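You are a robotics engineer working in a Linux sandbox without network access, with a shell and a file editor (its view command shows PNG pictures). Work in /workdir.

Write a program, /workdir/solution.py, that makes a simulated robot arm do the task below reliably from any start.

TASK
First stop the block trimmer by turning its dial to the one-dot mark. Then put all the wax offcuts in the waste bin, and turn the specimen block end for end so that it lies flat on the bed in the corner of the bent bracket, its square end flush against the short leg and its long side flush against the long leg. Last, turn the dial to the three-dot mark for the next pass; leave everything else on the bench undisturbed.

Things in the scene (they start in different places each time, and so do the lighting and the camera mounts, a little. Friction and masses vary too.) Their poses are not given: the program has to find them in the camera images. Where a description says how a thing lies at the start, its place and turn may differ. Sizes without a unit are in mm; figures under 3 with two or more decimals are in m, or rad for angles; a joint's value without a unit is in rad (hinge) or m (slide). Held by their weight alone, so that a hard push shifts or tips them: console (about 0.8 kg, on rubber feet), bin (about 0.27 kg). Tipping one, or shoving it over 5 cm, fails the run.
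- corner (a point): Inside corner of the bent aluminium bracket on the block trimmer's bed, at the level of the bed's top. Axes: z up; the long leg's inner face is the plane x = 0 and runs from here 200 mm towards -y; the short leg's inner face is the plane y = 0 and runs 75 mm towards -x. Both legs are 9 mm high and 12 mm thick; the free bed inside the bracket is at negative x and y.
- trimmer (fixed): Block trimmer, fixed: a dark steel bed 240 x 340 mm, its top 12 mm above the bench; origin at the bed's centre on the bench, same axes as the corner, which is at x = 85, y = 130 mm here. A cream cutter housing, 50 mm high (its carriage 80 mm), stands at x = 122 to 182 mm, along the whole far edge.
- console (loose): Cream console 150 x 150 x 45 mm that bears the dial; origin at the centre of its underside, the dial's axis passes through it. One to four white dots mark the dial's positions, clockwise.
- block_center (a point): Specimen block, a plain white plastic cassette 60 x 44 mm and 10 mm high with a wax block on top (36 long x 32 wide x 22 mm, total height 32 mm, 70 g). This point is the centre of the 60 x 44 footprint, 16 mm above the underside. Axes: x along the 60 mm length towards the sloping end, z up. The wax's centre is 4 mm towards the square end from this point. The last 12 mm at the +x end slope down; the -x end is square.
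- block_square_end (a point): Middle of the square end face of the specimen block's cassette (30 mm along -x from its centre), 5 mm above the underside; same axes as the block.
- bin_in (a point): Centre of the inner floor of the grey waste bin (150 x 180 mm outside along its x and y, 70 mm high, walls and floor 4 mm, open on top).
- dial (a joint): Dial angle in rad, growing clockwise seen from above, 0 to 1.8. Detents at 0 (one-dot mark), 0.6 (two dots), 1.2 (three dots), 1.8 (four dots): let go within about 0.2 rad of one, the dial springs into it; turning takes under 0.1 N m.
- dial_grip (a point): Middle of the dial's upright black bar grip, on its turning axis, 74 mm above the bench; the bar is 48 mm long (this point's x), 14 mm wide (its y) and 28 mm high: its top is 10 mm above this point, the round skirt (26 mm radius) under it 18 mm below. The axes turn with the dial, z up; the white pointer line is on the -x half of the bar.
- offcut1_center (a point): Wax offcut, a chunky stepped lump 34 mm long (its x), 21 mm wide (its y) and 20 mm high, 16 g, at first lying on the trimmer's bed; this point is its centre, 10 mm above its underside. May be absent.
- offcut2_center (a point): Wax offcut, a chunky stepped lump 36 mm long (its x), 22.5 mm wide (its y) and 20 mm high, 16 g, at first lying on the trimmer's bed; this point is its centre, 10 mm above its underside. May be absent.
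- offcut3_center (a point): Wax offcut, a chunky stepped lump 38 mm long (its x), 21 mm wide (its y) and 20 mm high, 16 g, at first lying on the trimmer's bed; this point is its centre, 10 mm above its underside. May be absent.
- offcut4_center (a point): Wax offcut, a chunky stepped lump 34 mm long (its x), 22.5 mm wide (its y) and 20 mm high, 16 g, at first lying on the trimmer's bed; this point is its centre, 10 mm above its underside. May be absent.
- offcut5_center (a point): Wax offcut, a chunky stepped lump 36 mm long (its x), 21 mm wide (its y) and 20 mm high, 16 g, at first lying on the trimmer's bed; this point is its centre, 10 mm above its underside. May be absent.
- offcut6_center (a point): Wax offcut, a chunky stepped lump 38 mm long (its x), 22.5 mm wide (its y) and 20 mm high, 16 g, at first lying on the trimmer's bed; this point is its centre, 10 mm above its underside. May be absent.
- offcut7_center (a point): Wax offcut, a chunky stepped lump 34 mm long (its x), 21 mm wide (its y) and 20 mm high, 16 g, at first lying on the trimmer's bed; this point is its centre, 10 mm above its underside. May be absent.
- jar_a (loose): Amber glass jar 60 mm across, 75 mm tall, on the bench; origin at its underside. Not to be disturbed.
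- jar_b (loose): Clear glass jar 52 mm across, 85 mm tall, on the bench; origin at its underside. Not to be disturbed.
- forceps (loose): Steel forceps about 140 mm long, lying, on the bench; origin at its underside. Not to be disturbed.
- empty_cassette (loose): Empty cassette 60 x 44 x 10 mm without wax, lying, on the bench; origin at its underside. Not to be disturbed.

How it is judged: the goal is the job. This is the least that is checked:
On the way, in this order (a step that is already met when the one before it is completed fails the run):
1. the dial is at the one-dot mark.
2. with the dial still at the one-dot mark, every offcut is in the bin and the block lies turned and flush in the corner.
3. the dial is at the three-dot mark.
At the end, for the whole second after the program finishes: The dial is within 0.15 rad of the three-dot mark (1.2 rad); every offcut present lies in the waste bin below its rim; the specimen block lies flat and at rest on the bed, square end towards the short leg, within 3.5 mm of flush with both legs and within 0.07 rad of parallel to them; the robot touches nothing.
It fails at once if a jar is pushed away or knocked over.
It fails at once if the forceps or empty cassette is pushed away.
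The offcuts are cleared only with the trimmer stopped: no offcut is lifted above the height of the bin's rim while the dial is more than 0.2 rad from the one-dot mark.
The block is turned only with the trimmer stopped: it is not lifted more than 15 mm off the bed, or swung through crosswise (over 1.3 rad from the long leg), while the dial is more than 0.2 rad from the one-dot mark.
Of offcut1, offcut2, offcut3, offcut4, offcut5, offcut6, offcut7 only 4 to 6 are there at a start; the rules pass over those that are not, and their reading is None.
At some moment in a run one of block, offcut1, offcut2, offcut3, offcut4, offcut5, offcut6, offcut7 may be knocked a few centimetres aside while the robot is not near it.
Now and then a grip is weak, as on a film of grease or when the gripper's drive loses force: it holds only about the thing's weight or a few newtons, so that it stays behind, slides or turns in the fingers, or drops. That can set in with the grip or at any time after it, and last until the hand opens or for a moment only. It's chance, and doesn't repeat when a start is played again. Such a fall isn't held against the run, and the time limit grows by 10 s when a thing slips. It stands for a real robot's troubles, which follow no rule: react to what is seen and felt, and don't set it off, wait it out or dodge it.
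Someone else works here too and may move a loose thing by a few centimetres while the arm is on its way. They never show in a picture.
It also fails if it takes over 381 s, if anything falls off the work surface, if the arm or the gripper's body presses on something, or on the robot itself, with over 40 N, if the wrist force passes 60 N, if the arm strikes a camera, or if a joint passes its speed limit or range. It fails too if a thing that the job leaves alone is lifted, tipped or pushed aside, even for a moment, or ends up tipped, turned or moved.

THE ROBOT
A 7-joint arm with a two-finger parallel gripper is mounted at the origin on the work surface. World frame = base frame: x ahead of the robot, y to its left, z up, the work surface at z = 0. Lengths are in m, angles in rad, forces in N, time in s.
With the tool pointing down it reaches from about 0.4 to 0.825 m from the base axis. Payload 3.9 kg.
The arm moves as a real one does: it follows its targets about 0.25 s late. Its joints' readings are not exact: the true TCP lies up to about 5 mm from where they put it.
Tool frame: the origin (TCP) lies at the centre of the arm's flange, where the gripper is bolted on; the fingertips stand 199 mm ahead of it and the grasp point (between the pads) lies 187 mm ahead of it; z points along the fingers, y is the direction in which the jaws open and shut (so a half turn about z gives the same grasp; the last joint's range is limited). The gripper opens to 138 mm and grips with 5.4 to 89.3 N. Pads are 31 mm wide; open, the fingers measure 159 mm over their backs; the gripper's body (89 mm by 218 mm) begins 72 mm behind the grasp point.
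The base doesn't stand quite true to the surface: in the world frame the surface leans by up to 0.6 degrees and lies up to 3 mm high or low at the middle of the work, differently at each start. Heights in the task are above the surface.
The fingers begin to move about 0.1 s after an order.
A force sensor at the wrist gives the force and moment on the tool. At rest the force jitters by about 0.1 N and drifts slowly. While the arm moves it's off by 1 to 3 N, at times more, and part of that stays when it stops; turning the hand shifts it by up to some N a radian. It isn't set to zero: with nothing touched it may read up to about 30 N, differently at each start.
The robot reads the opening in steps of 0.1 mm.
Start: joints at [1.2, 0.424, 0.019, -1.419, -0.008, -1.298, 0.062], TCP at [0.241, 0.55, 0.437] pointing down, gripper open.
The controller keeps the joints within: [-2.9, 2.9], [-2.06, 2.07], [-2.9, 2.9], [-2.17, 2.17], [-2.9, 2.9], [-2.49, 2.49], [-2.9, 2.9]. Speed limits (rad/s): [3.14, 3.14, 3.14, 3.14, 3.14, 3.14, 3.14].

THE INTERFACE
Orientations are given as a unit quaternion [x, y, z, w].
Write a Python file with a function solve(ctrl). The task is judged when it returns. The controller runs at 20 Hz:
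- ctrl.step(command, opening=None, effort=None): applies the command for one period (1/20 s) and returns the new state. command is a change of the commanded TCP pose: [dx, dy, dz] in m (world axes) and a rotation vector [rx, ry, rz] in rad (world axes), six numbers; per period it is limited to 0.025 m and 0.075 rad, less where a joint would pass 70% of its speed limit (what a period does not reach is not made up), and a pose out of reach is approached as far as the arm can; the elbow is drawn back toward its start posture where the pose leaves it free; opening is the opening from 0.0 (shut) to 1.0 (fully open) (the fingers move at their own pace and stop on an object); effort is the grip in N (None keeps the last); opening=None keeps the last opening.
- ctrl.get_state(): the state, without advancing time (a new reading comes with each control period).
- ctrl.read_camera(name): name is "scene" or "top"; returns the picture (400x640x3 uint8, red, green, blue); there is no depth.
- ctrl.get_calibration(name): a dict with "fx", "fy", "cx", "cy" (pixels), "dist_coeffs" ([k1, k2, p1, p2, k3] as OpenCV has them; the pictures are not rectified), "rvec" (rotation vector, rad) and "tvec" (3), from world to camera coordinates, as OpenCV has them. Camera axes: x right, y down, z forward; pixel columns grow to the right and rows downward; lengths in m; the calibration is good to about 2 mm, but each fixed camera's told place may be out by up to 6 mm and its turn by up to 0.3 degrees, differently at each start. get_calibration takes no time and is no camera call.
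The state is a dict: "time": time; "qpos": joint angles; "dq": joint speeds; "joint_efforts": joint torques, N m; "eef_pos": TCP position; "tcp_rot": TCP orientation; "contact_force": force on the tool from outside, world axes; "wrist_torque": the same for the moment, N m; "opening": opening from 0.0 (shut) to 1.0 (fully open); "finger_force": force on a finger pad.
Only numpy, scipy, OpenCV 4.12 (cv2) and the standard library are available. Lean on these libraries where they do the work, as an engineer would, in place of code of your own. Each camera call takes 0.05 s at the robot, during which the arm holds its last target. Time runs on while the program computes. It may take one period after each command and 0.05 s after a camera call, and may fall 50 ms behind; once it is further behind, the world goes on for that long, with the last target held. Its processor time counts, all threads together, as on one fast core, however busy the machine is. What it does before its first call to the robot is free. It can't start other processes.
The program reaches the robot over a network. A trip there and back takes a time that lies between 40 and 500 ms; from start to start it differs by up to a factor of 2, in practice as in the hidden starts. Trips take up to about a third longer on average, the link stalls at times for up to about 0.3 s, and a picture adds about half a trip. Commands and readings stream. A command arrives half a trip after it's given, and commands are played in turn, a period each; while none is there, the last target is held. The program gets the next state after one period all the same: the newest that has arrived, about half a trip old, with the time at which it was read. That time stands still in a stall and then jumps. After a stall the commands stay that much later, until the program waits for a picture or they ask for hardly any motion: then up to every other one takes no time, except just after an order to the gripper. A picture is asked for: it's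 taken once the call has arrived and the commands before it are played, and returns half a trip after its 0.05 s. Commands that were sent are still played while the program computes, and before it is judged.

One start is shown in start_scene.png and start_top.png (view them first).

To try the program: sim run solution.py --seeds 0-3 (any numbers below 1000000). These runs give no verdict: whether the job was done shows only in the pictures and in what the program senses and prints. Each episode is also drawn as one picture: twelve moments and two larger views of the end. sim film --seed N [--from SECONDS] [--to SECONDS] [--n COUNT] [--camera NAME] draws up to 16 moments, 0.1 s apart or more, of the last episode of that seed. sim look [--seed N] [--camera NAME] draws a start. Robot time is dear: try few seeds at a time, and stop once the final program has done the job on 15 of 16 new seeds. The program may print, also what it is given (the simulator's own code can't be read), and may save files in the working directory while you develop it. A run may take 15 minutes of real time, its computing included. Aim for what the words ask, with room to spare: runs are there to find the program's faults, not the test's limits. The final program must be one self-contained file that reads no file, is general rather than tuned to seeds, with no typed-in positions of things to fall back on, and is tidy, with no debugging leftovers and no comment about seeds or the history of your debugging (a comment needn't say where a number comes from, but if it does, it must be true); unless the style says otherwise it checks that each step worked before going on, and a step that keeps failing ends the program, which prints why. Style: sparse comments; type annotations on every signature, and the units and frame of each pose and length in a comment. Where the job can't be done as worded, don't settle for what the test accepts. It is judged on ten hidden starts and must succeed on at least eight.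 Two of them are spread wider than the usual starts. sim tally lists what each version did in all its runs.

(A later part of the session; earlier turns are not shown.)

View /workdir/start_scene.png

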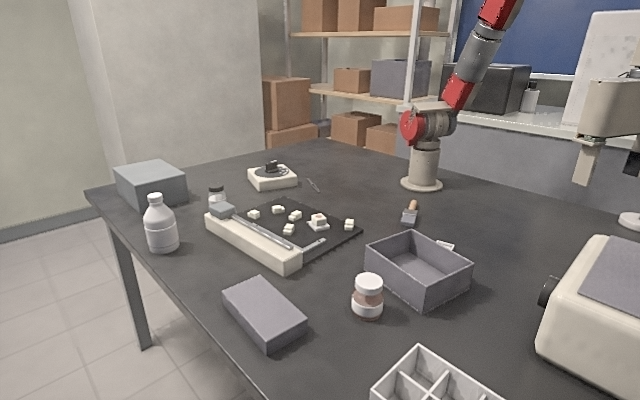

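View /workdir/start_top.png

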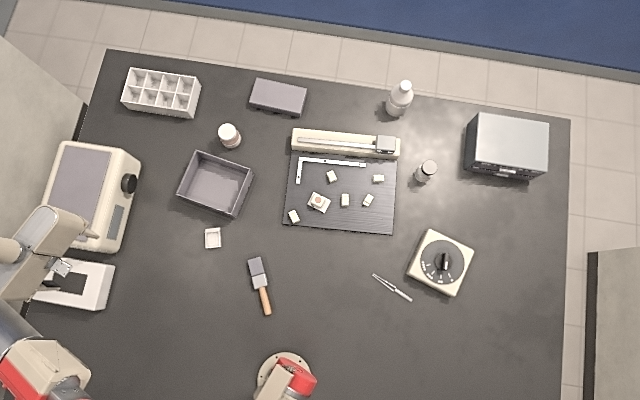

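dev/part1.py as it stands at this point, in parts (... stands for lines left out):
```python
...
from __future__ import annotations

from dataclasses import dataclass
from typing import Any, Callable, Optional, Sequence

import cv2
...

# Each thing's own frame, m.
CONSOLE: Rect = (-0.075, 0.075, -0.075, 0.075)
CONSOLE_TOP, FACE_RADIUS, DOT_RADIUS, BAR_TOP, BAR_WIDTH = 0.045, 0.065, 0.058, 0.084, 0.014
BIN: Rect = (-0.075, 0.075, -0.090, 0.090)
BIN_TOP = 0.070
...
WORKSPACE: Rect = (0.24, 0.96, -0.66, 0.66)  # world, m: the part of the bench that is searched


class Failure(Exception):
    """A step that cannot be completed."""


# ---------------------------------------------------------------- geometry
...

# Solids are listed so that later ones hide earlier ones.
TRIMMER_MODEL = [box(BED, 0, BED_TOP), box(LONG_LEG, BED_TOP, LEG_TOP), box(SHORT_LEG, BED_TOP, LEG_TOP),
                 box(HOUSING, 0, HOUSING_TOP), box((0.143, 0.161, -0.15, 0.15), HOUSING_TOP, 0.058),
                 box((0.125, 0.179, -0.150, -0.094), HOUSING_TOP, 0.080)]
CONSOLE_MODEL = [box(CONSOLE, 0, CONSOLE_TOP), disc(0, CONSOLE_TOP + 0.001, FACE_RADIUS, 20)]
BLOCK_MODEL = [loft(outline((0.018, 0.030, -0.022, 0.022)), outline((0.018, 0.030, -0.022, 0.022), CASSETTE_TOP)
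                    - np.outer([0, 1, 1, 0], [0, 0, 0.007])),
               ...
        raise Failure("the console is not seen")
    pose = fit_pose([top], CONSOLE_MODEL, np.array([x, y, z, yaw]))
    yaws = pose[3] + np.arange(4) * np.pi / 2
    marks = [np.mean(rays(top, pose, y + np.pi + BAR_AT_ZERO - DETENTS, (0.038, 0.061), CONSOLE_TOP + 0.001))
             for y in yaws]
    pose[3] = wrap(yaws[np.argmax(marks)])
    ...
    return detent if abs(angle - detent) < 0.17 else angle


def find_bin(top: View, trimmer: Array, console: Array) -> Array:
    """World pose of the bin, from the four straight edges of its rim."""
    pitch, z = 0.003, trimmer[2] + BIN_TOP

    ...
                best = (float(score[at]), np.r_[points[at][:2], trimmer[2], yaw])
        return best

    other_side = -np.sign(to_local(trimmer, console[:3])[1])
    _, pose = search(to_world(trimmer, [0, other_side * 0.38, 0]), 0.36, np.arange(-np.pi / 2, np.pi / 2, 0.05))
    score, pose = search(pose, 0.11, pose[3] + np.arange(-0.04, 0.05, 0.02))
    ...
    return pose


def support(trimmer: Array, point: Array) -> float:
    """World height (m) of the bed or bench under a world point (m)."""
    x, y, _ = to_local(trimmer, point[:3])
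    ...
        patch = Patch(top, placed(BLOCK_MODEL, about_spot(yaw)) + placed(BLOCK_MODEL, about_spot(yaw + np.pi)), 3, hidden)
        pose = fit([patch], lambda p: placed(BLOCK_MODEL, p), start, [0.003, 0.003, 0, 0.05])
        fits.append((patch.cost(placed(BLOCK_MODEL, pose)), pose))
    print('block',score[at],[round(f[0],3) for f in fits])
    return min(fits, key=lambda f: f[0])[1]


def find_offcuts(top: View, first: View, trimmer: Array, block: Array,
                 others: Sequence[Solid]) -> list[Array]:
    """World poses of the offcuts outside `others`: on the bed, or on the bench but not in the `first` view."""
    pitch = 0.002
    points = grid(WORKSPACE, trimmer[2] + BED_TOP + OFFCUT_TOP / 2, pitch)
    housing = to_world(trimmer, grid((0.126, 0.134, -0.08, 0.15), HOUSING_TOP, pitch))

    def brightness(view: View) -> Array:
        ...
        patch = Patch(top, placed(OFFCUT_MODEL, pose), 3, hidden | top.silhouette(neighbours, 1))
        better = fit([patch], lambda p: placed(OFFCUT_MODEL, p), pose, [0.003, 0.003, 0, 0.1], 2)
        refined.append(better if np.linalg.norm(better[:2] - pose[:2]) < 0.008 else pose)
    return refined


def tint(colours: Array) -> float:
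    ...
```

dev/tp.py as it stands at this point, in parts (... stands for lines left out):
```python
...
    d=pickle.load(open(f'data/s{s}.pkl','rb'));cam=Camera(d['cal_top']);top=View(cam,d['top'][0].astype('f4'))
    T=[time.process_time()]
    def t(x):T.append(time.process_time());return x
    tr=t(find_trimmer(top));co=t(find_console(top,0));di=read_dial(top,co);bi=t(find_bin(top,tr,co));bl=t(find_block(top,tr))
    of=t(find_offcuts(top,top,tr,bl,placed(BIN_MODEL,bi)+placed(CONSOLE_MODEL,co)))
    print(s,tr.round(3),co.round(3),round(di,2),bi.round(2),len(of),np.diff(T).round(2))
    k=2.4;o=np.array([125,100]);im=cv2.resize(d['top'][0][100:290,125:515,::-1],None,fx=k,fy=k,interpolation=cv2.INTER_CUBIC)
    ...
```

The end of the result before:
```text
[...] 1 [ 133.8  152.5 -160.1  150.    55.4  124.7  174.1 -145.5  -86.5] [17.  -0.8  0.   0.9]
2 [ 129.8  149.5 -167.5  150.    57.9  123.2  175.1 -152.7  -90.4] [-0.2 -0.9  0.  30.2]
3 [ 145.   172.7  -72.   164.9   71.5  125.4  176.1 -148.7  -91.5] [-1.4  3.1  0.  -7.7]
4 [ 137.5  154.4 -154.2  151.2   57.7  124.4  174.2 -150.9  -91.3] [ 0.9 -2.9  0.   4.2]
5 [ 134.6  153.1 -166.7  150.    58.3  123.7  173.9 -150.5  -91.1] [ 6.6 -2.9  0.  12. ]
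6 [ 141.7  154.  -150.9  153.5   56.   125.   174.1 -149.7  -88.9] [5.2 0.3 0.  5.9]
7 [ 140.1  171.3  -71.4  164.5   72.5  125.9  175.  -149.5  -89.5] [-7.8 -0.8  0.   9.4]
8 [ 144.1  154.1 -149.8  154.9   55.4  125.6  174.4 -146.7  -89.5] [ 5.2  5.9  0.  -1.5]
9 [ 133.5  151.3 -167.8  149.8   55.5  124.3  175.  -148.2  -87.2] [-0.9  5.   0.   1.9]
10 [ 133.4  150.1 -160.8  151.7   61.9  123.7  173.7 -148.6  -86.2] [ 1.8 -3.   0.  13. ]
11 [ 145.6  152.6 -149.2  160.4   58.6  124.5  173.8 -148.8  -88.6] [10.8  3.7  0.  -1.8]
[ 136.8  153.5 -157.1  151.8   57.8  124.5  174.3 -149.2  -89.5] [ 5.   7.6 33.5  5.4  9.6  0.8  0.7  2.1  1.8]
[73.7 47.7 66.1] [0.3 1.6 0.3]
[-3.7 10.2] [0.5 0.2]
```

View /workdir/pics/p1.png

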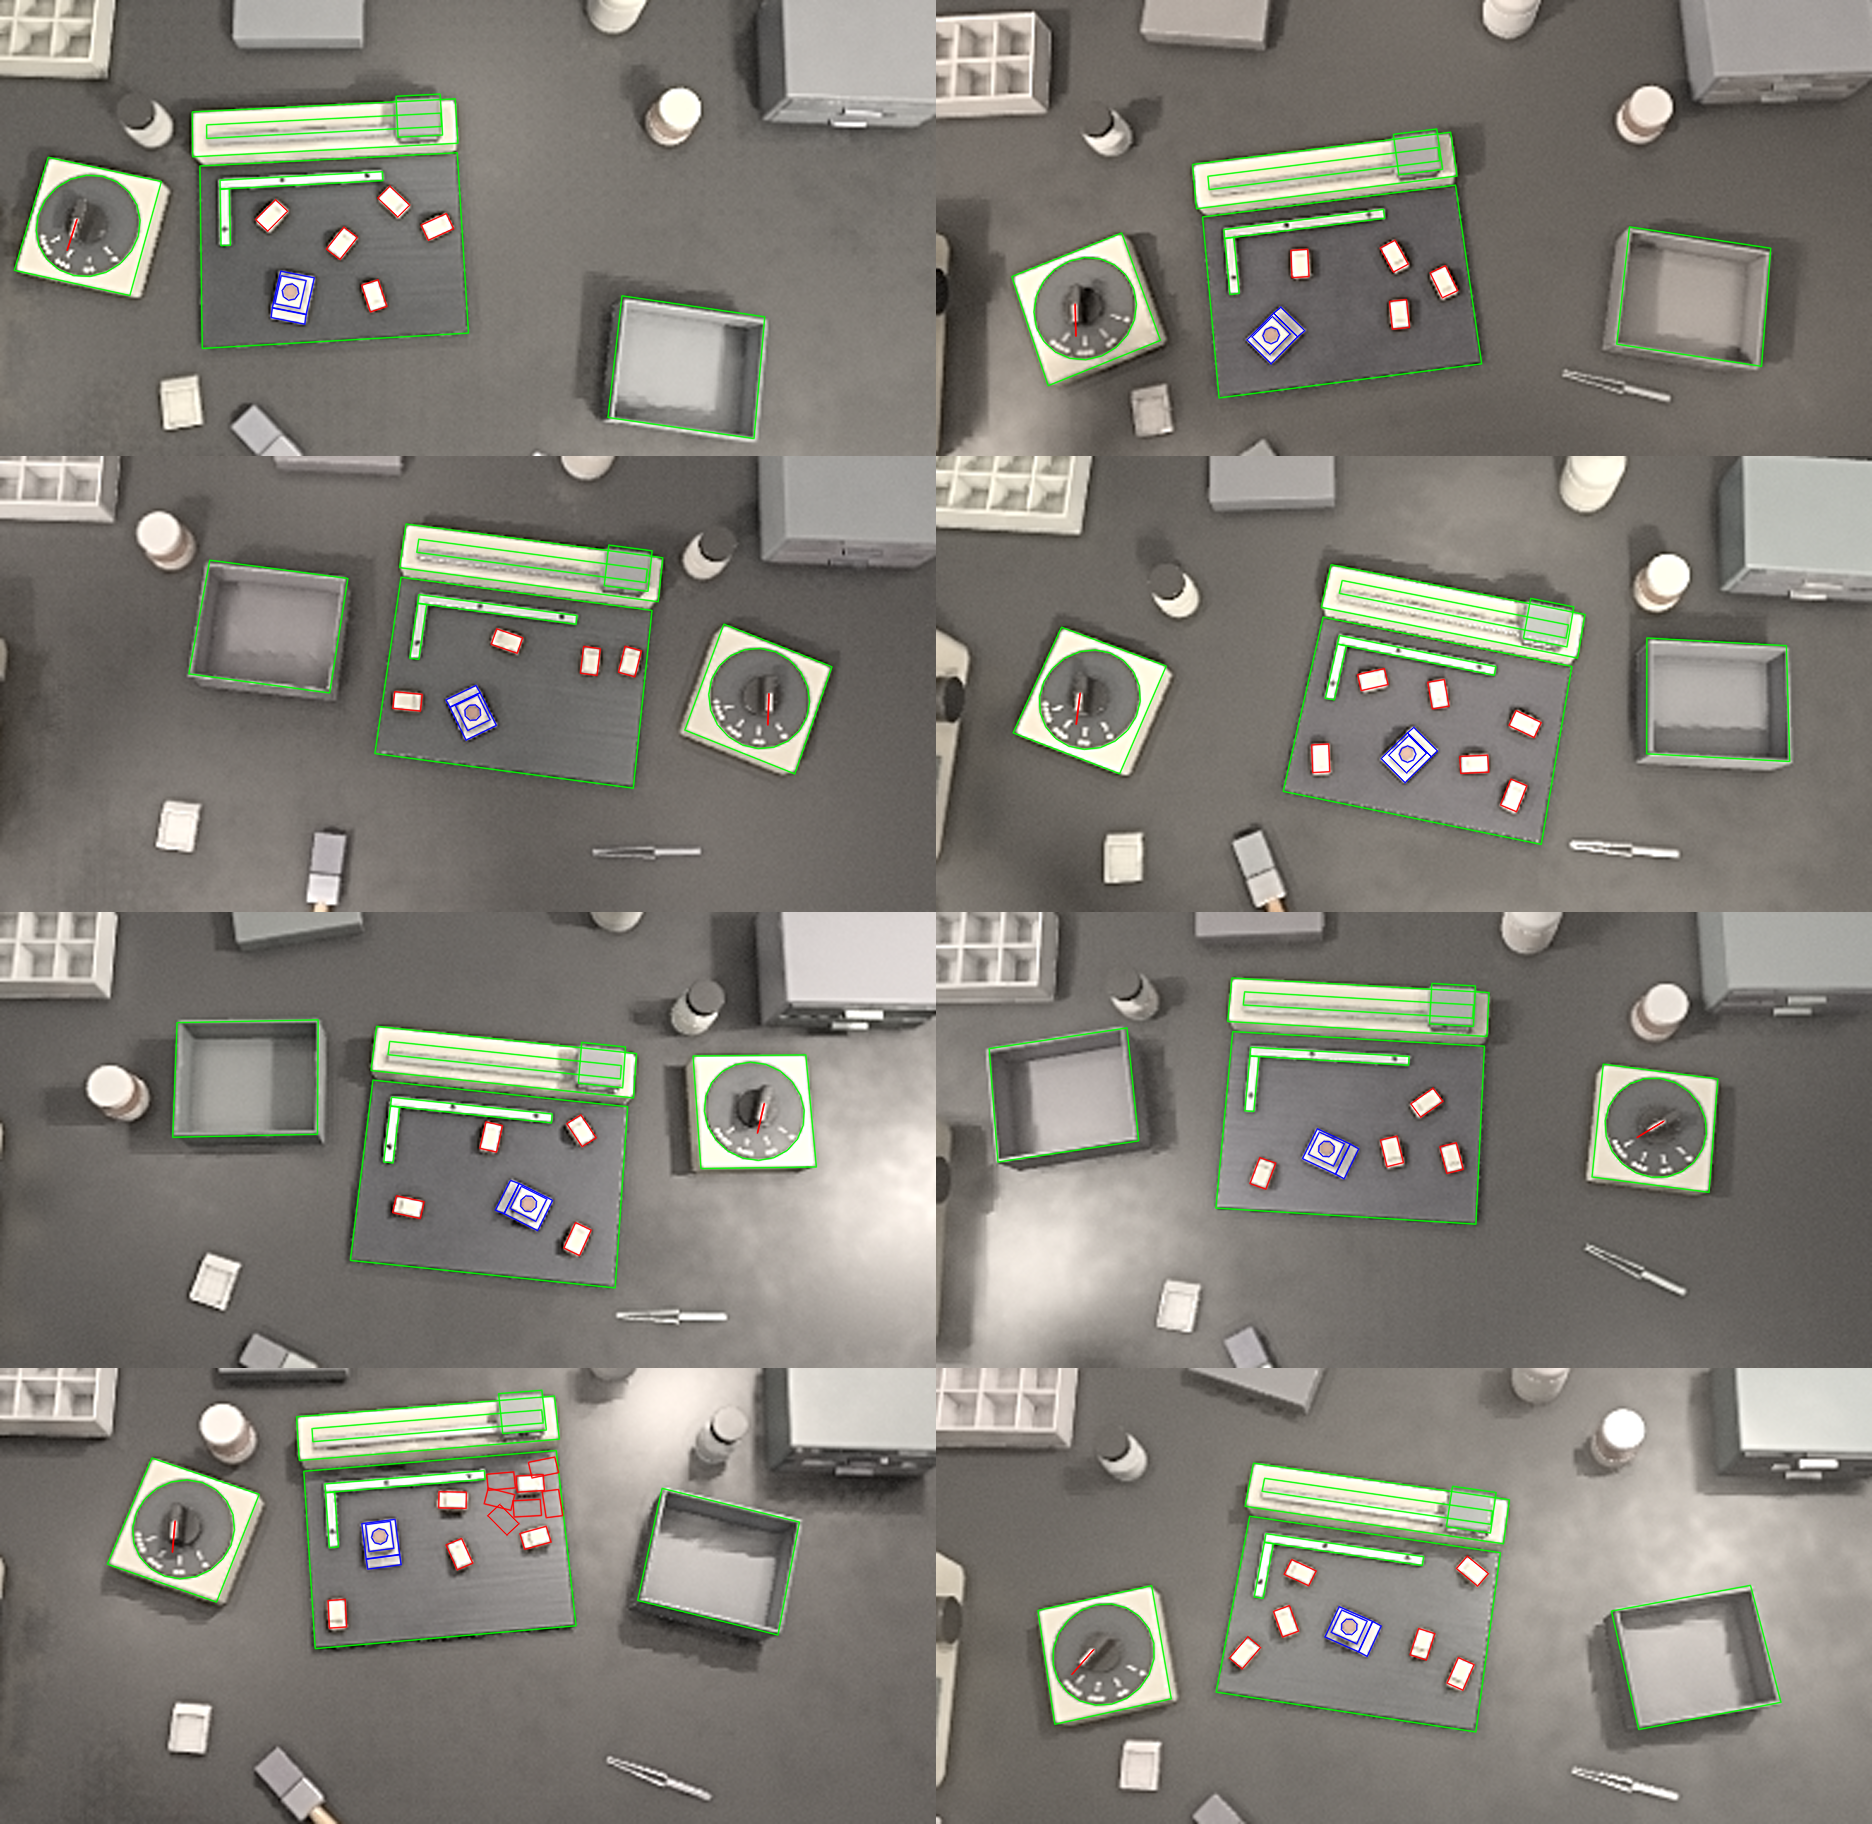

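```bash
cd /workdir; python3 - <<'E'
s=open('dev/part1.py').read()
def rep(a,b):
    global s
    assert s.count(a)==1,a
    s=s.replace(a,b)
rep("box((0.143, 0.161, -0.15, 0.15), HOUSING_TOP, 0.058)","box((0.140, 0.156, -0.15, 0.15), HOUSING_TOP, 0.056)")
rep("(0.125, 0.179, -0.150, -0.094)","(0.124, 0.175, -0.150, -0.090)")
rep("CONSOLE_TOP, FACE_RADIUS, DOT_RADIUS, BAR_TOP, BAR_WIDTH = 0.045, 0.065, 0.058, 0.084, 0.014","CONSOLE_TOP, FACE_TOP, FACE_RADIUS, BAR_TOP, BAR_WIDTH = 0.045, 0.047, 0.066, 0.084, 0.014")
rep("[box(CONSOLE, 0, CONSOLE_TOP), disc(0, CONSOLE_TOP + 0.001, FACE_RADIUS, 20)]","[loft(outline(CONSOLE), outline(CONSOLE, CONSOLE_TOP, -0.001)), disc(0, FACE_TOP, FACE_RADIUS, 20)]")
a=s.index("    marks = [np.mean(rays");b=s.index("def find_bin")
s=s[:a]+'''    marks = [np.mean(radial_lines(top, pose, y + np.pi + BAR_AT_ZERO - DETENTS, (0.039, 0.047), FACE_TOP))
             for y in yaws]
    pose[3] = wrap(yaws[np.argmax(marks)])
    return pose


def radial_lines(top: View, pose: Array, yaws: Array, span: tuple[float, float], z: float) -> Array:
    """Strength of an even white line along each world yaw; `span` and `z` in m from `pose`."""
    strip = grid((*span, -0.007, 0.007), z, 0.001)
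    strengths = []
    for yaw in yaws:
        grey = top.sample(to_world(np.r_[pose[:3], yaw], strip)).mean(2)
        ridge = grey[:, 5:-5] - (grey[:, :-10] + grey[:, 10:]) / 2
        strengths.append(np.max(ridge.mean(0) - ridge.std(0)))
    return np.array(strengths)


def read_dial(top: View, console: Array) -> float:
    """Dial angle (rad), snapped to a detent if it is near one."""
    angles = np.arange(-0.3, 2.1, 0.03)
    line = radial_lines(top, console, console[3] + np.pi + BAR_AT_ZERO - angles, (0.004, 0.021), BAR_TOP)
    if line.max() < 15:
        raise Failure("the dial's pointer is not seen")
    weights = np.maximum(line - 0.6 * line.max(), 0)
    angle = float(weights @ angles / weights.sum())
    detent = float(DETENTS[np.argmin(abs(DETENTS - angle))])
    print('DBG dial', round(angle, 2), round(line.max()))
    return detent if abs(angle - detent) < 0.2 else angle


'''+s[b:]
rep("def find_bin(top: View, trimmer: Array, console: Array) -> Array:","def find_bin(top: View, trimmer: Array, console: Array, last: Optional[Array]) -> Array:")
rep('from the four straight edges of its rim."""','from the four edges of its rim; `last` is its world pose when last seen."""')
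a=s.index("    other_side =");b=s.index("def support")
s=s[:a]+'''    score, pose = (0.0, None) if last is None else search(last, 0.12, last[3] + np.arange(-0.06, 0.07, 0.03))
    if score < 1.2:
        other_side = -np.sign(to_local(trimmer, console[:3])[1])
        _, pose = search(to_world(trimmer, [0, other_side * 0.38, 0]), 0.36, np.arange(-np.pi / 2, np.pi / 2, 0.05))
        score, pose = search(pose, 0.11, pose[3] + np.arange(-0.04, 0.05, 0.02))
    print('DBG bin', round(score, 2), pose.round(3))
    if score < 0.9:
        raise Failure("the bin is not seen")
    return pose


'''+s[b:]
rep("print('block',score","print('DBG block',score")
rep("grid((0.126, 0.134, -0.08, 0.15), HOUSING_TOP, pitch)","grid((0.164, 0.174, -0.08, 0.15), HOUSING_TOP, pitch)")
rep("others: Sequence[Solid]) -> list[Array]:","others: Sequence[Solid]) -> tuple[list[Array], Array]:")
rep('''"""World poses of the offcuts outside `others`: on the bed, or on the bench but not in the `first` view."""''','''"""World poses of the offcuts outside `others`, and world points (m) of whatever else is bright.

    Off the bed, only wax-coloured things that are not in the `first` view count as offcuts.
    """''')
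rep("    return refined\n","    return refined, points[old & ~unknown & (outside_by(BED, *to_local(trimmer, points).T[:2]).T > 0.01)]\n")
s+='''

def hand_model(state: dict[str, Any], length: float) -> list[Solid]:
    """The last `length` (m) of the fingers and their pads, in the world."""
    gap, near = state["opening"] * MAX_OPENING / 2, TIP - length
    solids = []
    for side in (-1, 1):
        solids.append(box((-PAD_WIDTH / 2, PAD_WIDTH / 2, *sorted([side * (gap + 0.0035), side * (gap + FINGER_THICKNESS)])), near, TIP))
        solids.append(box((-0.0135, 0.0135, *sorted([side * gap, side * (gap + 0.0035)])), max(near, TIP - 0.045), TIP))
    rotation = Rotation.from_quat(state["tcp_rot"]).as_matrix()
    return [[face @ rotation.T + state["eef_pos"] for face in solid] for solid in solids]


def sight_fingers(view: View, empty: View, state: dict[str, Any]) -> bool:
    """Correct the camera's mount by where it sees the fingertips; `empty` is the view without them."""
    camera = view.camera
    tip = state["eef_pos"] + Rotation.from_quat(state["tcp_rot"]).apply([0, 0, TIP])
    jaw = Rotation.from_quat(state["tcp_rot"]).apply([0, 1, 0])
    fingers = sorted(hand_model(state, 0.08), key=lambda s: -abs((np.mean(s[0], 0) - camera.place) @ jaw))
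    pixel = np.linalg.norm(tip - camera.place) / camera.focal[0]  # m

    def shifted(by: Array, solids: Sequence[Solid] = fingers) -> list[Solid]:
        return [[face + pixel * by @ camera.rotation[:2] for face in solid] for solid in solids]

    wide = Patch(view, hand_model(state, 0.015), 10, background=empty.image)
    shifts = grid((-7.5, 7.5) * 2, 0, 1.25)[..., :2].reshape(-1, 2)
    costs = np.array([wide.cost(shifted(by)) for by in shifts])
    start = shifts[np.argmin(costs)]
    close = Patch(view, shifted(start, hand_model(state, 0.03)), 3, background=empty.image)
    by = fit([close], shifted, start, [1.0, 1.0])
    print('DBG fingers', start, by.round(2), round(costs.min() / np.median(costs), 2), round(close.cost(shifted(by)), 2))
    if costs.min() > 0.8 * np.median(costs) or np.linalg.norm(by - start) > 2:
        return False
    camera.add_sighting(tip, camera.project(tip + pixel * by @ camera.rotation[:2]))
    return True


def find_height(top: View, scene: View, model: Sequence[Solid], pose: Array, reach: float) -> Array:
    """World pose refined with both views; its height is looked for within `reach` (m) of the given one."""
    ray = np.r_[(pose[:3] - top.camera.place) / (pose[2] - top.camera.place[2]), 0]
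    patch = Patch(scene, placed(model, pose), 5)
    rises = np.arange(-reach, reach + 0.001, 0.002)
    rise = rises[np.argmin([patch.cost(placed(model, pose + r * ray)) for r in rises])]
    better = fit_pose([top, scene], model, pose + rise * ray)
    return better if abs(better[2] - pose[2]) < reach else pose


def likeness(before: View, now: View, solids: Sequence[Solid], hand: Sequence[Solid]) -> float:
    """Correlation of fine detail round world solids between two views, where the hand is not."""
    mask = before.silhouette(solids, 3) & ~now.silhouette(hand, 3)
    if mask.sum() < 40:
        return 1.0
    details = []
    for view in (before, now):
        shade = np.log(view.image.mean(2) + 20)
        details.append((cv2.GaussianBlur(shade, (0, 0), 0.8) - cv2.GaussianBlur(shade, (0, 0), 2.0))[mask])
    return float(np.corrcoef(details)[0, 1])


# ---------------------------------------------------------------- the arm

def tool_rotation(yaw: float, lean: float) -> Rotation:
    """Fingers down, tool x along world `yaw`, then the fingers leaned by `lean` towards that yaw."""
    return Rotation.from_euler("ZYX", [yaw, -lean, np.pi])


class Arm:
    """Moves the point between the fingertips; `tip` is its target (m, world)."""

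    def __init__(self, ctrl: Any) -> None:
        self.ctrl = ctrl
        self.state = ctrl.get_state()
        self.rotation = Rotation.from_quat(self.state["tcp_rot"])
        self.tip = self.measured_tip()
        self.yaw, self.lean = float(self.rotation.as_euler("ZYX")[0]), 0.0
        self.opening, self.effort = 1.0, 20.0
        self.delay = 0.4  # s that a picture takes, as a measure of the link

    def measured_tip(self) -> Array:
        return self.state["eef_pos"] + Rotation.from_quat(self.state["tcp_rot"]).apply([0, 0, TIP])

    def gap(self) -> float:
        return self.state["opening"] * MAX_OPENING

    def send(self, command: Array) -> None:
        self.state = self.ctrl.step(command, self.opening, self.effort)

    def step(self, tip: Array, yaw: float, lean: float) -> None:
        rotation = tool_rotation(yaw, lean)
        shift = tip - self.tip - rotation.apply([0, 0, TIP]) + self.rotation.apply([0, 0, TIP])
        turn = (rotation * self.rotation.inv()).as_rotvec()
        self.tip, self.yaw, self.lean, self.rotation = np.array(tip), yaw, lean, rotation
        self.send(np.r_[shift, turn])

    def wait(self, duration: float) -> list[dict[str, Any]]:
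        """Hold still until the readings have advanced by `duration` (s); returns them."""
        states, end = [], self.state["time"] + duration
        while self.state["time"] < end or len(states) < duration / PERIOD:
            self.send(np.zeros(6))
            states.append(self.state)
        return states

    def settle(self) -> None:
        self.wait(0.25 + self.delay)
        for _ in range(12):
            before = self.measured_tip()
            self.wait(0.14)
            if np.linalg.norm(self.measured_tip() - before) < 0.0004:
                return

    def trim(self) -> None:
        """Come to rest in free space and order away the difference between target and reading."""
        self.settle()
        shift = self.tip - self.rotation.apply([0, 0, TIP]) - self.state["eef_pos"]
        turn = (self.rotation * Rotation.from_quat(self.state["tcp_rot"]).inv()).as_rotvec()
        print('DBG trim', (shift * 1e3).round(1), turn.round(3), self.state["qpos"].round(2), round(self.state["time"], 1))
        steps = 2 + int(max(np.linalg.norm(shift) / 0.005, np.linalg.norm(turn) / 0.02))
        for _ in range(steps):
            self.send(np.r_[shift, turn] / steps)

    def follow(self, path: Callable[[float], Array], yaw: Optional[float], lean: float, speed: float,
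               turn_rate: float) -> None:
        """Ease along `path` (0..1 to world m) at a top `speed` (m/s) and `turn_rate` (rad/s)."""
        yaw0, lean0 = self.yaw, self.lean
        yaw = yaw0 if yaw is None else yaw
        length = np.linalg.norm(np.diff([path(u) for u in np.linspace(0, 1, 9)], axis=0), axis=1).sum()
        length += TIP * abs(lean - lean0)
        duration = max(1.5 * length / speed, 1.5 * np.hypot(yaw - yaw0, lean - lean0) / turn_rate,
                       np.sqrt(6 * length / ACCELERATION))
        for t in np.linspace(0, 1, int(duration / PERIOD) + 3)[1:]:
            u = t * t * (3 - 2 * t)
            self.step(path(u), yaw0 + u * (yaw - yaw0), lean0 + u * (lean - lean0))

    def line(self, tip: Array, yaw: Optional[float] = None, speed: float = 0.25, turn_rate: float = 1.1) -> None:
        start = self.tip
        self.follow(lambda u: start + u * (tip - start), yaw, self.lean, speed, turn_rate)

    def rise_to(self, z: float, speed: float = 0.25) -> None:
        self.line(np.r_[self.tip[:2], z], speed=speed)

    def swing(self, tip: Array, yaw: float, lean: float = 0.0, speed: float = 0.44) -> None:
        """Go round the base to `tip` (m, world), rising first if the hand is low."""
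        if self.tip[2] < TRAVEL_HEIGHT - 0.001:
            self.rise_to(TRAVEL_HEIGHT)
        start, end = (np.array([np.hypot(p[0], p[1]), np.arctan2(p[1], p[0]), p[2]]) for p in (self.tip, tip))

        def path(u: float) -> Array:
            radius, bearing, z = start + u * (end - start)
            return radius * heading(bearing) + [0, 0, z]

        self.follow(path, yaw, lean, speed, 1.1)

    def feel(self, direction: Array, distance: float, limit: float) -> bool:
        """From rest, creep `distance` (m) along a world direction. Stops where `limit` (N) resists, if it does."""
        rest = np.mean([s["contact_force"] for s in self.wait(0.15)], 0)
        stride = PERIOD * 0.0035 / (0.2 + self.delay)
        start, offset = self.tip, self.tip - self.measured_tip()
        gone, stale, idle = 0.0, 0, 0
        while idle * PERIOD < 0.3 + self.delay:
            time = self.state["time"]
            if stale < 2:
                idle += gone >= distance
                gone = min(gone + stride, distance)
            self.step(start + gone * direction, self.yaw, self.lean)
            stale = stale + 1 if self.state["time"] == time else 0
            force = (rest - self.state["contact_force"]) @ direction
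            if force > limit:
                reached = (self.measured_tip() + offset - start) @ direction
                print('DBG felt', direction.round(1), round(force, 1), 'cmd', round(gone * 1e3, 1), 'reached', round(reached * 1e3, 1), 'of', round(distance * 1e3, 1))
                self.step(start + min(reached, gone) * direction, self.yaw, self.lean)
                return True
        return False

    def set_gap(self, gap: float) -> None:
        self.opening = gap / MAX_OPENING

    def await_fingers(self) -> None:
        self.wait(0.2 + self.delay)
        for _ in range(20):
            before = self.gap()
            self.wait(0.14)
            if abs(self.gap() - before) < 0.0003:
                return

    def close(self, effort: float) -> float:
        """Grip with `effort` (N); returns the gap (m)."""
        self.opening, self.effort = 0.0, effort
        self.await_fingers()
        return self.gap()

    def open(self, gap: float) -> None:
        self.set_gap(gap)
        self.await_fingers()


# ---------------------------------------------------------------- the job

@dataclass
class Survey:
    """What is seen with the arm out of the way; all poses and points in the world, m."""
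    scene: View
    console: Array
    dial: float
    bin: Array
    block: Array
    offcuts: list[Array]
    clutter: Array


@dataclass
class Grasp:
    tip: Array  # world, m
    yaw: float
    gap: float  # m
    merit: float


def nearest_yaw(yaw: float, point: Array) -> float:
    """Of `yaw` and its half turns, the one that leaves the last joint most room over a world point (m)."""
    bearing = np.arctan2(point[1], point[0])
    return bearing + wrap(yaw - bearing, np.pi)


def plan_grasp(offcut: Array, seen: Survey, trimmer: Array) -> Grasp:
    """The grasp of an offcut that leaves the fingers most room."""
    obstacles = [(trimmer, BED, BED_TOP), (trimmer, LONG_LEG, LEG_TOP), (trimmer, SHORT_LEG, LEG_TOP),
                 (trimmer, HOUSING, HOUSING_TOP), (seen.block, CASSETTE, WAX_TOP), (seen.bin, BIN, BIN_TOP),
                 (seen.console, CONSOLE, CONSOLE_TOP)]
    obstacles += [(other, OFFCUT, OFFCUT_TOP) for other in seen.offcuts if other is not offcut]
    clutter = seen.clutter[np.linalg.norm(seen.clutter[:, :2] - offcut[:2], axis=1) < 0.07]
    grasps = []
    for (turn, half_width, cost), slide, margin, height in product(
            ((0.0, OFFCUT[3], 0.0), (np.pi / 2, OFFCUT[1], 0.004)), (0.0, -0.006, 0.006, -0.012, 0.012),
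            (0.011, 0.007, 0.004), (0.007, 0.012)):
        yaw = nearest_yaw(offcut[3] + turn, offcut)
        hand = np.r_[offcut[:3] + slide * heading(yaw) + [0, 0, height], yaw]
        reach = half_width + margin + FINGER_THICKNESS
        finger = grid((-PAD_WIDTH / 2, PAD_WIDTH / 2, half_width, reach), 0, 0.0026).reshape(-1, 3)
        swept = to_world(hand, np.vstack([finger, finger * [1, -1, 1]]))
        room = [outside_by(rect, *to_local(pose, swept).T[:2]).min()
                for pose, rect, top in obstacles if pose[2] + top > hand[2] - 0.0025]
        if len(clutter):
            room.append(outside_by((-PAD_WIDTH / 2, PAD_WIDTH / 2, -reach, reach), *to_local(hand, clutter).T[:2]).min())
        merit = min(*room, 0.008) + 0.6 * min(margin, 0.009) - cost - 0.2 * abs(slide) - 0.8 * height
        grasps.append(Grasp(hand[:3], yaw, 2 * (half_width + margin), merit))
    return max(grasps, key=lambda g: g.merit)


def block_gaps(block: Array, trimmer: Array) -> tuple[float, float, float]:
    """The block's widest gaps (m) to the long and the short leg, and its turn (rad) from the wanted one."""
    corners = to_local(trimmer, to_world(block, outline(CASSETTE)))[:, :2]
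    gaps = CORNER - corners
    return (max(gaps[2:, 0], key=abs), max(gaps[[0, 3], 1], key=abs), wrap(block[3] - trimmer[3] + np.pi / 2))


class Job:
    def __init__(self, ctrl: Any) -> None:
        self.ctrl = ctrl
        self.arm = Arm(ctrl)
        self.park = (self.arm.tip, self.arm.yaw)  # world, m and rad: hides nothing from the cameras
        self.cameras = {name: Camera(ctrl.get_calibration(name)) for name in ("top", "scene")}
        self.arm.wait(0.2)
        started = self.arm.state["time"]
        self.first = {name: self.look(name, 2) for name in self.cameras}
        self.arm.wait(0.1)
        self.arm.delay = float(np.clip((self.arm.state["time"] - started - 0.15) / 4 * 0.8, 0.1, 0.7))
        print('DBG delay', self.arm.delay)
        self.calibrate()
        self.trimmer = find_trimmer(self.first["top"])
        self.trimmer = find_height(self.first["top"], self.first["scene"], TRIMMER_MODEL, self.trimmer, 0.016)
        print('DBG trimmer', self.trimmer.round(4))
        self.seen = self.interpret(self.first["top"], self.first["scene"], None)

    def look(self, name: str, frames: int = 1) -> View:
        return View(self.cameras[name], np.mean([self.ctrl.read_camera(name) for _ in range(frames)], 0, np.float32))

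    def calibrate(self) -> None:
        """Show the fingers to both cameras, leaning out from under the arm, before a dark background."""
        yaw, lean = -np.pi / 2, 0.8
        rotation = tool_rotation(yaw, lean)

        def glare(tip: Array) -> float:
            state = {"eef_pos": tip - rotation.apply([0, 0, TIP]), "tcp_rot": rotation.as_quat(), "opening": 0.4}
            behind = [view.image[view.silhouette(hand_model(state, 0.03), 8)] for view in self.first.values()]
            return sum(colours.mean() + 2 * colours.std() for colours in behind)

        self.arm.set_gap(0.055)
        for area in SHOWING_AREAS:
            if min(len(camera.sightings) for camera in self.cameras.values()) >= 2:
                return
            self.arm.swing(min(grid(area, SHOWING_HEIGHT, 0.04).reshape(-1, 3), key=glare), yaw, lean)
            self.arm.trim()
            self.arm.settle()
            views = {name: self.look(name) for name in self.cameras}
            self.arm.wait(0.1)
            for name, view in views.items():
                sight_fingers(view, self.first[name], self.arm.state)
        if not all(camera.sightings for camera in self.cameras.values()):
            raise Failure("the cameras do not see the fingers")

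    def interpret(self, top: View, scene: View, last_bin: Optional[Array]) -> Survey:
        console = find_console(top, self.trimmer[2])
        console = find_height(top, scene, CONSOLE_MODEL, console, 0.008)
        waste = find_bin(top, self.trimmer, console, last_bin)
        block = find_block(top, self.trimmer)
        offcuts, clutter = find_offcuts(top, self.first["top"], self.trimmer, block,
                                        placed(BIN_MODEL, waste) + placed(CONSOLE_MODEL, console))
        print('DBG survey console', console.round(4), 'block', block.round(4), 'offcuts', len(offcuts))
        return Survey(scene, console, read_dial(top, console), waste, block, offcuts, clutter)

    def survey(self) -> None:
        self.arm.swing(*self.park)
        self.arm.wait(0.2)
        self.seen = self.interpret(self.look("top"), self.look("scene"), self.seen.bin)

    def in_place(self, *things: list[Solid]) -> bool:
        """Whether each of the things (world solids) still looks as in the last survey."""
        now = self.look("scene")
        self.arm.wait(0.05)
        state = self.arm.state
        body = np.vstack(box((-0.045, 0.045, -0.109, 0.109), 0, TIP - 0.084))
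        hand = [[np.vstack([np.vstack(solid) for solid in hand_model(state, 0.084)])],
                [Rotation.from_quat(state["tcp_rot"]).apply(body) + state["eef_pos"]]]
        scores = [likeness(self.seen.scene, now, solids, hand) for solids in things]
        print('DBG likeness', np.round(scores, 2))
        return min(scores) > 0.6

    def lower(self, z: float, slow: float) -> bool:
        """Lower the tips to `z` (m, world), feeling the last `slow` (m); False if something is in the way."""
        self.arm.rise_to(z + slow, 0.15)
        self.arm.trim()
        self.arm.wait(0.3)
        if not self.arm.feel(DOWN, slow, 6.0):
            return True
        short = self.arm.tip[2] - z
        self.arm.rise_to(self.arm.tip[2] + 0.002)
        return short < 0.003

    def set_dial(self, angle: float) -> None:
        for attempt in range(ATTEMPTS):
            if self.seen.dial == angle:
                return
            self.turn_dial(angle, wary=attempt < ATTEMPTS - 2)
            self.survey()
        if self.seen.dial != angle:
            raise Failure(f"the dial stays at {self.seen.dial:.2f} rad instead of {angle:.2f} rad")

    def turn_dial(self, angle: float, wary: bool) -> None:
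        arm, console = self.arm, self.seen.console
        turn = self.seen.dial - angle
        yaw = nearest_yaw(console[3] + BAR_AT_ZERO - self.seen.dial + turn / 2, console) - turn / 2
        arm.set_gap(0.05)
        arm.swing(np.r_[console[:2], TRAVEL_HEIGHT], yaw)
        arm.trim()
        if not self.in_place(placed(CONSOLE_MODEL, console)) and wary:
            return
        if self.lower(console[2] + BAR_TOP - 0.017, 0.022):
            f0 = arm.state["contact_force"]  # DBG
            if abs(arm.close(DIAL_GRIP) - BAR_WIDTH) < 0.005:
                print('DBG dial gap', arm.gap(), (arm.state["contact_force"] - f0).round(1))
                arm.line(arm.tip, yaw + turn, turn_rate=0.8)
                arm.settle()
                print('DBG dial gap', arm.gap(), (arm.state["contact_force"] - f0).round(1))
            arm.open(0.04)

    def clear_offcuts(self) -> None:
        setbacks = 0
        while self.seen.offcuts:
            if setbacks >= ATTEMPTS:
                raise Failure(f"{len(self.seen.offcuts)} offcut(s) cannot be brought to the bin")
            self.set_dial(ONE_DOT)
            left = len(self.seen.offcuts)
            if self.pick_offcut(wary=setbacks < 2):
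                self.drop_offcut(left)
            self.survey()
            setbacks = 0 if len(self.seen.offcuts) < left else setbacks + 1

    def pick_offcut(self, wary: bool) -> bool:
        arm = self.arm
        grasp, offcut = max(((plan_grasp(o, self.seen, self.trimmer), o) for o in self.seen.offcuts),
                            key=lambda pair: pair[0].merit)
        print('DBG grasp', grasp, offcut.round(3))
        arm.set_gap(grasp.gap)
        arm.swing(np.r_[grasp.tip[:2], TRAVEL_HEIGHT], grasp.yaw)
        arm.rise_to(offcut[2] + HOVER)
        arm.trim()
        if not self.in_place(placed(OFFCUT_MODEL, offcut)) and wary:
            return False
        if not self.lower(grasp.tip[2], offcut[2] + OFFCUT_TOP + 0.004 - grasp.tip[2]):
            return False
        if arm.close(OFFCUT_GRIP) > EMPTY_GAP:
            print('DBG gap', arm.gap())
            arm.rise_to(TRAVEL_HEIGHT)
            arm.wait(0.2)
        if arm.gap() > EMPTY_GAP:
            return True
        print("The offcut stayed behind.")
        arm.open(grasp.gap)
        return False

    def drop_offcut(self, number: int) -> None:
        arm = self.arm
        for attempt in range(3):
            spot = to_world(self.seen.bin, [0.012 * (-1) ** number, 0.024 * (number % 3 - 1), BIN_TOP + 0.015])
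            arm.swing(np.r_[spot[:2], TRAVEL_HEIGHT], np.copysign(np.pi / 2, arm.yaw), speed=0.3)
            arm.settle()
            if arm.gap() < EMPTY_GAP or self.in_place(placed(BIN_MODEL, self.seen.bin)) or attempt == 2:
                break
            self.survey()
        if arm.gap() < EMPTY_GAP:
            print("The offcut fell on the way.")
            arm.set_gap(0.045)
            return
        arm.rise_to(spot[2])
        arm.wait(0.25)
        arm.open(arm.gap() + 0.025)

    def block_seated(self) -> bool:
        long_gap, short_gap, turn = block_gaps(self.seen.block, self.trimmer)
        print('DBG gaps', round(long_gap * 1e3, 1), round(short_gap * 1e3, 1), round(turn, 3))
        return max(abs(long_gap), abs(short_gap)) < 0.002 and abs(turn) < 0.04

    def seat_block(self) -> None:
        for attempt in range(ATTEMPTS):
            if self.block_seated():
                return
            self.set_dial(ONE_DOT)
            self.move_block(wary=attempt < 2)
            self.survey()
        if not self.block_seated():
            raise Failure("the block does not end up flush in the corner")

    def move_block(self, wary: bool) -> None:
        arm, block, trimmer = self.arm, self.seen.block, self.trimmer
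        turn = -block_gaps(block, trimmer)[2]
        end_yaw = trimmer[3] + np.copysign(np.pi / 2, turn)
        grip = to_world(block, [WAX_CENTRE, 0, BLOCK_GRIP_HEIGHT])
        arm.set_gap(BLOCK_GAP)
        arm.swing(np.r_[grip[:2], TRAVEL_HEIGHT], end_yaw - turn)
        arm.rise_to(block[2] + HOVER)
        arm.trim()
        if not self.in_place(placed(BLOCK_MODEL, block)) and wary:
            return
        if not self.lower(grip[2], WAX_TOP + 0.004 - BLOCK_GRIP_HEIGHT):
            return
        if abs(arm.close(BLOCK_GRIP) - 2 * WAX[3]) < 0.004:
            print('DBG gap', arm.gap())
            self.carry_to_corner(end_yaw, arm.tip[2] - block[2])
        arm.open(BLOCK_GAP)
        arm.rise_to(arm.tip[2] + 0.025, 0.1)

    def carry_to_corner(self, yaw: float, hold: float) -> None:
        """Turn the block and push it against both legs; the tips are `hold` (m) above its underside."""
        arm, trimmer = self.arm, self.trimmer
        seat = CORNER - [CASSETTE[3], WAX_CENTRE - CASSETTE[0]]

        def short_of_seat(by: float, lift: float) -> Array:
            """World place (m) of the tips with the block `by` from both legs and `lift` above the bed (m)."""
            return to_world(trimmer, [*(seat - by), BED_TOP + hold + lift])

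        def holding() -> bool:
            if abs(arm.gap() - 2 * WAX[3]) > 0.004:
                print("The block slipped.")
                return False
            return True

        arm.rise_to(short_of_seat(0, 0.014)[2], 0.08)
        arm.settle()
        if not holding():
            return
        arm.line(short_of_seat(0.03, 0.014), yaw, 0.12, 0.9)
        if not holding():
            return
        arm.line(short_of_seat(0.009, 0.006), speed=0.08)
        arm.trim()
        arm.settle()
        if not holding():
            return
        arm.feel(DOWN, 0.011, 4.0)
        arm.rise_to(arm.tip[2] + 0.0015)
        for direction in (heading(trimmer[3]), heading(trimmer[3] + np.pi / 2)):
            arm.settle()
            arm.feel(direction, 0.016, 4.0)
            arm.line(arm.tip - 0.0003 * direction)
        arm.rise_to(arm.tip[2] - 0.001)
        arm.settle()

    def run(self) -> None:
        for _ in range(3):
            self.set_dial(ONE_DOT)
            while self.seen.offcuts or not self.block_seated():
                self.clear_offcuts()
                self.seat_block()
            self.set_dial(THREE_DOTS)
            if not self.seen.offcuts and self.block_seated():
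                return
            print("Something moved on the bed; stopping the trimmer again.")
        raise Failure("the bed does not stay in order")


def solve(ctrl: Any) -> None:
    cv2.setNumThreads(1)
    try:
        Job(ctrl).run()
        print("Done: offcuts binned, block in the corner, dial at three dots.")
    except Failure as failure:
        print(f"Stopped: {failure}.")
'''
rep("from typing import","from itertools import product\nfrom typing import")
rep('''

class Failure''','''SHOWING_AREAS: list[Rect] = [(0.44, 0.60, 0.12, 0.24), (0.44, 0.60, -0.22, -0.10), (0.44, 0.60, -0.06, 0.08)]
SHOWING_HEIGHT, TRAVEL_HEIGHT = 0.15, 0.135  # world z of the fingertips, m
HOVER, BLOCK_GRIP_HEIGHT = 0.065, 0.016  # fingertips above a thing's underside, m
BLOCK_GAP, EMPTY_GAP = 0.050, 0.010  # between the pads, m
DIAL_GRIP, OFFCUT_GRIP, BLOCK_GRIP = 12.0, 20.0, 30.0  # N
PERIOD, ACCELERATION = 0.05, 1.2  # s, m/s^2
DOWN = np.array([0.0, 0.0, -1.0])
ATTEMPTS = 6


class Failure''')
open('solution.py','w').write(s)
E
cat > dev/mk.sh <<'E'
# recording build of the solution
cp solution.py dev/rec.py; cat >> dev/rec.py <<'F'

_solve = solve
def solve(ctrl):
    import pickle
    class W:
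        def __init__(s): s.log=[]; s.pics=[]
        def step(s,*a):
            r=ctrl.step(*a); s.log.append((a,r)); return r
        def get_state(s): return ctrl.get_state()
        def get_calibration(s,n): return ctrl.get_calibration(n)
        def read_camera(s,n):
            im=ctrl.read_camera(n); s.pics.append((n,len(s.log),im)); return im
    w=W(); k=int(abs(ctrl.get_calibration('top')['tvec'][0])*1e6); print('KEY',k)
    try: _solve(w)
    finally: pickle.dump((w.log,w.pics,{n:ctrl.get_calibration(n) for n in('top','scene')}),open(f'/workdir/data/r_{k}.pkl','wb'))
F
E
cat > dev/go.sh <<'E'
sh dev/mk.sh; sim run dev/rec.py --seeds $1 > data/log_$1; python3 - $1 <<'F'
import re,os,sys
t=open('data/log_'+sys.argv[1]).read()
for s,k in re.findall(r'^seed (\d+):.*?KEY (\d+)',t,re.S|re.M): os.rename(f'data/r_{k}.pkl',f'data/run{s}.pkl')
F
E
sed -i 's/find_bin(top,tr,co)/find_bin(top,tr,co,None)/; s/CONSOLE_MODEL,co)))$/CONSOLE_MODEL,co)))[0]/' dev/tp.py
export OMP_NUM_THREADS=1 OPENBLAS_NUM_THREADS=1; python3 dev/tp.py solution 0 30 | grep -v "DBG b"| paste - -
```

```text
DBG dial 1.19 152	0 [ 0.497 -0.003  0.    -0.149] [ 0.413 -0.349  0.    -0.104] 1.2 [ 0.42  0.41  0.   -0.25] 6 [0.43 0.09 0.86 0.16 0.3 ]
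DBG dial 1.23 139	1 [ 0.505 -0.008  0.     0.137] [ 0.432 -0.363  0.    -0.552] 1.2 [0.44 0.31 0.   0.05] 6 [0.34 0.1  0.78 0.19 0.27]
DBG dial 1.78 157	2 [ 0.538 -0.129  0.    -0.123] [ 0.427 -0.427  0.    -0.175] 1.8 [ 0.45  0.32  0.   -0.19] 6 [0.35 0.09 0.71 0.19 0.27]
DBG dial 0.6 128	3 [0.537 0.022 0.    0.023] [ 0.532 -0.336  0.    -0.39 ] 0.6 [0.49 0.39 0.   0.01] 5 [0.63 0.13 0.81 0.14 0.26]
DBG dial 1.2 129	4 [ 0.533 -0.005  0.    -0.128] [ 0.433 -0.413  0.    -0.219] 1.2 [ 0.56  0.32  0.   -0.04] 4 [0.5  0.13 1.09 0.26 0.39]
DBG dial 1.18 124	5 [ 0.532 -0.083  0.    -0.07 ] [0.46  0.357 0.    0.182] 1.2 [ 0.55 -0.4   0.   -0.16] 6 [0.55 0.13 1.11 0.16 0.37]
DBG dial 1.81 132	6 [ 0.578  0.09   0.    -0.034] [0.569 0.413 0.    0.177] 1.8 [ 0.58 -0.35  0.    0.18] 6 [0.63 0.15 1.18 0.34 0.45]
DBG dial 0.61 137	7 [ 0.538  0.034  0.    -0.08 ] [ 0.574 -0.367  0.     0.167] 0.6 [ 0.53  0.33  0.   -0.08] 5 [0.5  0.13 1.01 0.19 0.25]
DBG dial 0.9 149	8 [0.514 0.119 0.    0.085] [ 0.53   0.426  0.    -0.184] 0.9 [ 0.37 -0.33  0.   -0.12] 5 [0.61 0.15 1.14 0.26 0.39]
DBG dial 1.2 130	9 [0.479 0.045 0.    0.083] [0.465 0.368 0.    0.345] 1.2 [ 0.44 -0.4   0.   -0.2 ] 4 [0.59 0.15 1.12 0.15 0.25]
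DBG dial 0.56 127	10 [ 0.531 -0.115  0.    -0.108] [ 0.511 -0.428  0.    -0.36 ] 0.6 [ 0.58  0.2   0.   -0.11] 4 [0.61 0.16 1.17 0.27 0.35]
DBG dial 0.64 131	11 [ 0.486 -0.062  0.    -0.136] [ 0.49   0.378  0.    -0.29 ] 0.6 [ 0.54 -0.42  0.    0.01] 6 [0.54 0.08 0.83 0.16 0.27]
DBG dial 1.2 101	12 [ 0.49  -0.077  0.    -0.098] [ 0.58  -0.416  0.     0.014] 1.2 [0.61 0.24 0.   0.03] 4 [0.37 0.09 0.7  0.2  0.22]
DBG dial 1.81 154	13 [ 0.562  0.033  0.    -0.072] [ 0.549 -0.361  0.    -0.145] 1.8 [0.6  0.4  0.   0.14] 4 [0.37 0.08 0.75 0.19 0.22]
DBG dial 0.64 128	14 [ 0.589 -0.003  0.     0.113] [ 0.598  0.324  0.    -0.308] 0.6 [ 0.57 -0.36  0.   -0.22] 5 [0.41 0.1  0.75 0.15 0.36]
DBG dial 1.8 131	15 [ 0.498  0.035  0.    -0.136] [0.444 0.361 0.    0.232] 1.8 [ 0.45 -0.39  0.    0.2 ] 6 [0.42 0.1  0.77 0.19 0.36]
DBG dial 1.16 93	16 [ 0.562 -0.116  0.    -0.045] [ 0.37  -0.431  0.    -0.041] 1.2 [0.47 0.32 0.   0.12] 4 [0.39 0.09 0.82 0.23 0.37]
DBG dial 0.57 126	17 [ 0.538 -0.071  0.    -0.041] [0.473 0.362 0.    0.432] 0.6 [ 0.53 -0.43  0.    0.06] 4 [0.59 0.09 0.88 0.27 0.39]
DBG dial 0.59 129	18 [ 0.494  0.131  0.    -0.129] [ 0.585  0.421  0.    -0.11 ] 0.6 [ 0.45 -0.27  0.    0.12] 5 [0.57 0.14 1.22 0.34 0.44]
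DBG dial 1.16 135	19 [ 0.491  0.044  0.    -0.13 ] [ 0.401  0.385  0.    -0.145] 1.2 [ 0.42 -0.25  0.   -0.  ] 6 [0.49 0.14 1.17 0.24 0.39]
DBG dial 1.2 143	20 [ 0.602 -0.041  0.     0.011] [0.58  0.397 0.    0.508] 1.2 [ 0.49 -0.33  0.   -0.12] 6 [0.46 0.1  0.93 0.32 0.45]
DBG dial 0.6 116	21 [ 0.616 -0.104  0.    -0.123] [ 0.542  0.35   0.    -0.072] 0.6 [ 0.51 -0.42  0.    0.06] 6 [0.59 0.15 1.23 0.23 0.43]
DBG dial 1.21 126	22 [0.522 0.08  0.    0.047] [0.519 0.386 0.    0.166] 1.2 [ 0.42 -0.42  0.   -0.24] 7 [0.66 0.15 1.22 0.25 0.49]
DBG dial 1.2 142	23 [ 0.455 -0.049  0.    -0.118] [ 0.417 -0.384  0.    -0.255] 1.2 [ 0.6   0.33  0.   -0.09] 4 [0.58 0.12 1.03 0.26 0.31]
DBG dial 1.79 175	24 [ 0.551 -0.02   0.     0.002] [ 0.504 -0.357  0.    -0.197] 1.8 [ 0.41  0.4   0.   -0.05] 6 [0.46 0.13 0.99 0.21 0.29]
DBG dial 0.56 114	25 [ 0.579 -0.083  0.    -0.029] [ 0.509 -0.431  0.     0.112] 0.6 [0.57 0.26 0.   0.2 ] 5 [0.35 0.09 0.8  0.17 0.26]
DBG dial 1.21 143	26 [ 0.596 -0.041  0.     0.064] [ 0.436  0.268  0.    -0.448] 1.2 [ 0.46 -0.39  0.   -0.05] 6 [0.37 0.1  0.88 0.21 0.28]
DBG dial 0.6 141	27 [ 0.594 -0.069  0.    -0.049] [ 0.45  -0.38   0.    -0.529] 0.6 [ 0.58  0.23  0.   -0.15] 4 [0.45 0.09 0.79 0.19 0.27]
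DBG dial 0.6 129	28 [ 0.531  0.123  0.    -0.135] [ 0.43  -0.324  0.     0.302] 0.6 [0.56 0.42 0.   0.18] 4 [0.5  0.15 0.94 0.14 0.24]
DBG dial 1.22 141	29 [ 0.539 -0.004  0.    -0.063] [ 0.411 -0.443  0.     0.113] 1.2 [0.6  0.39 0.   0.08] 4 [0.63 0.17 1.22 0.2  0.23]
```

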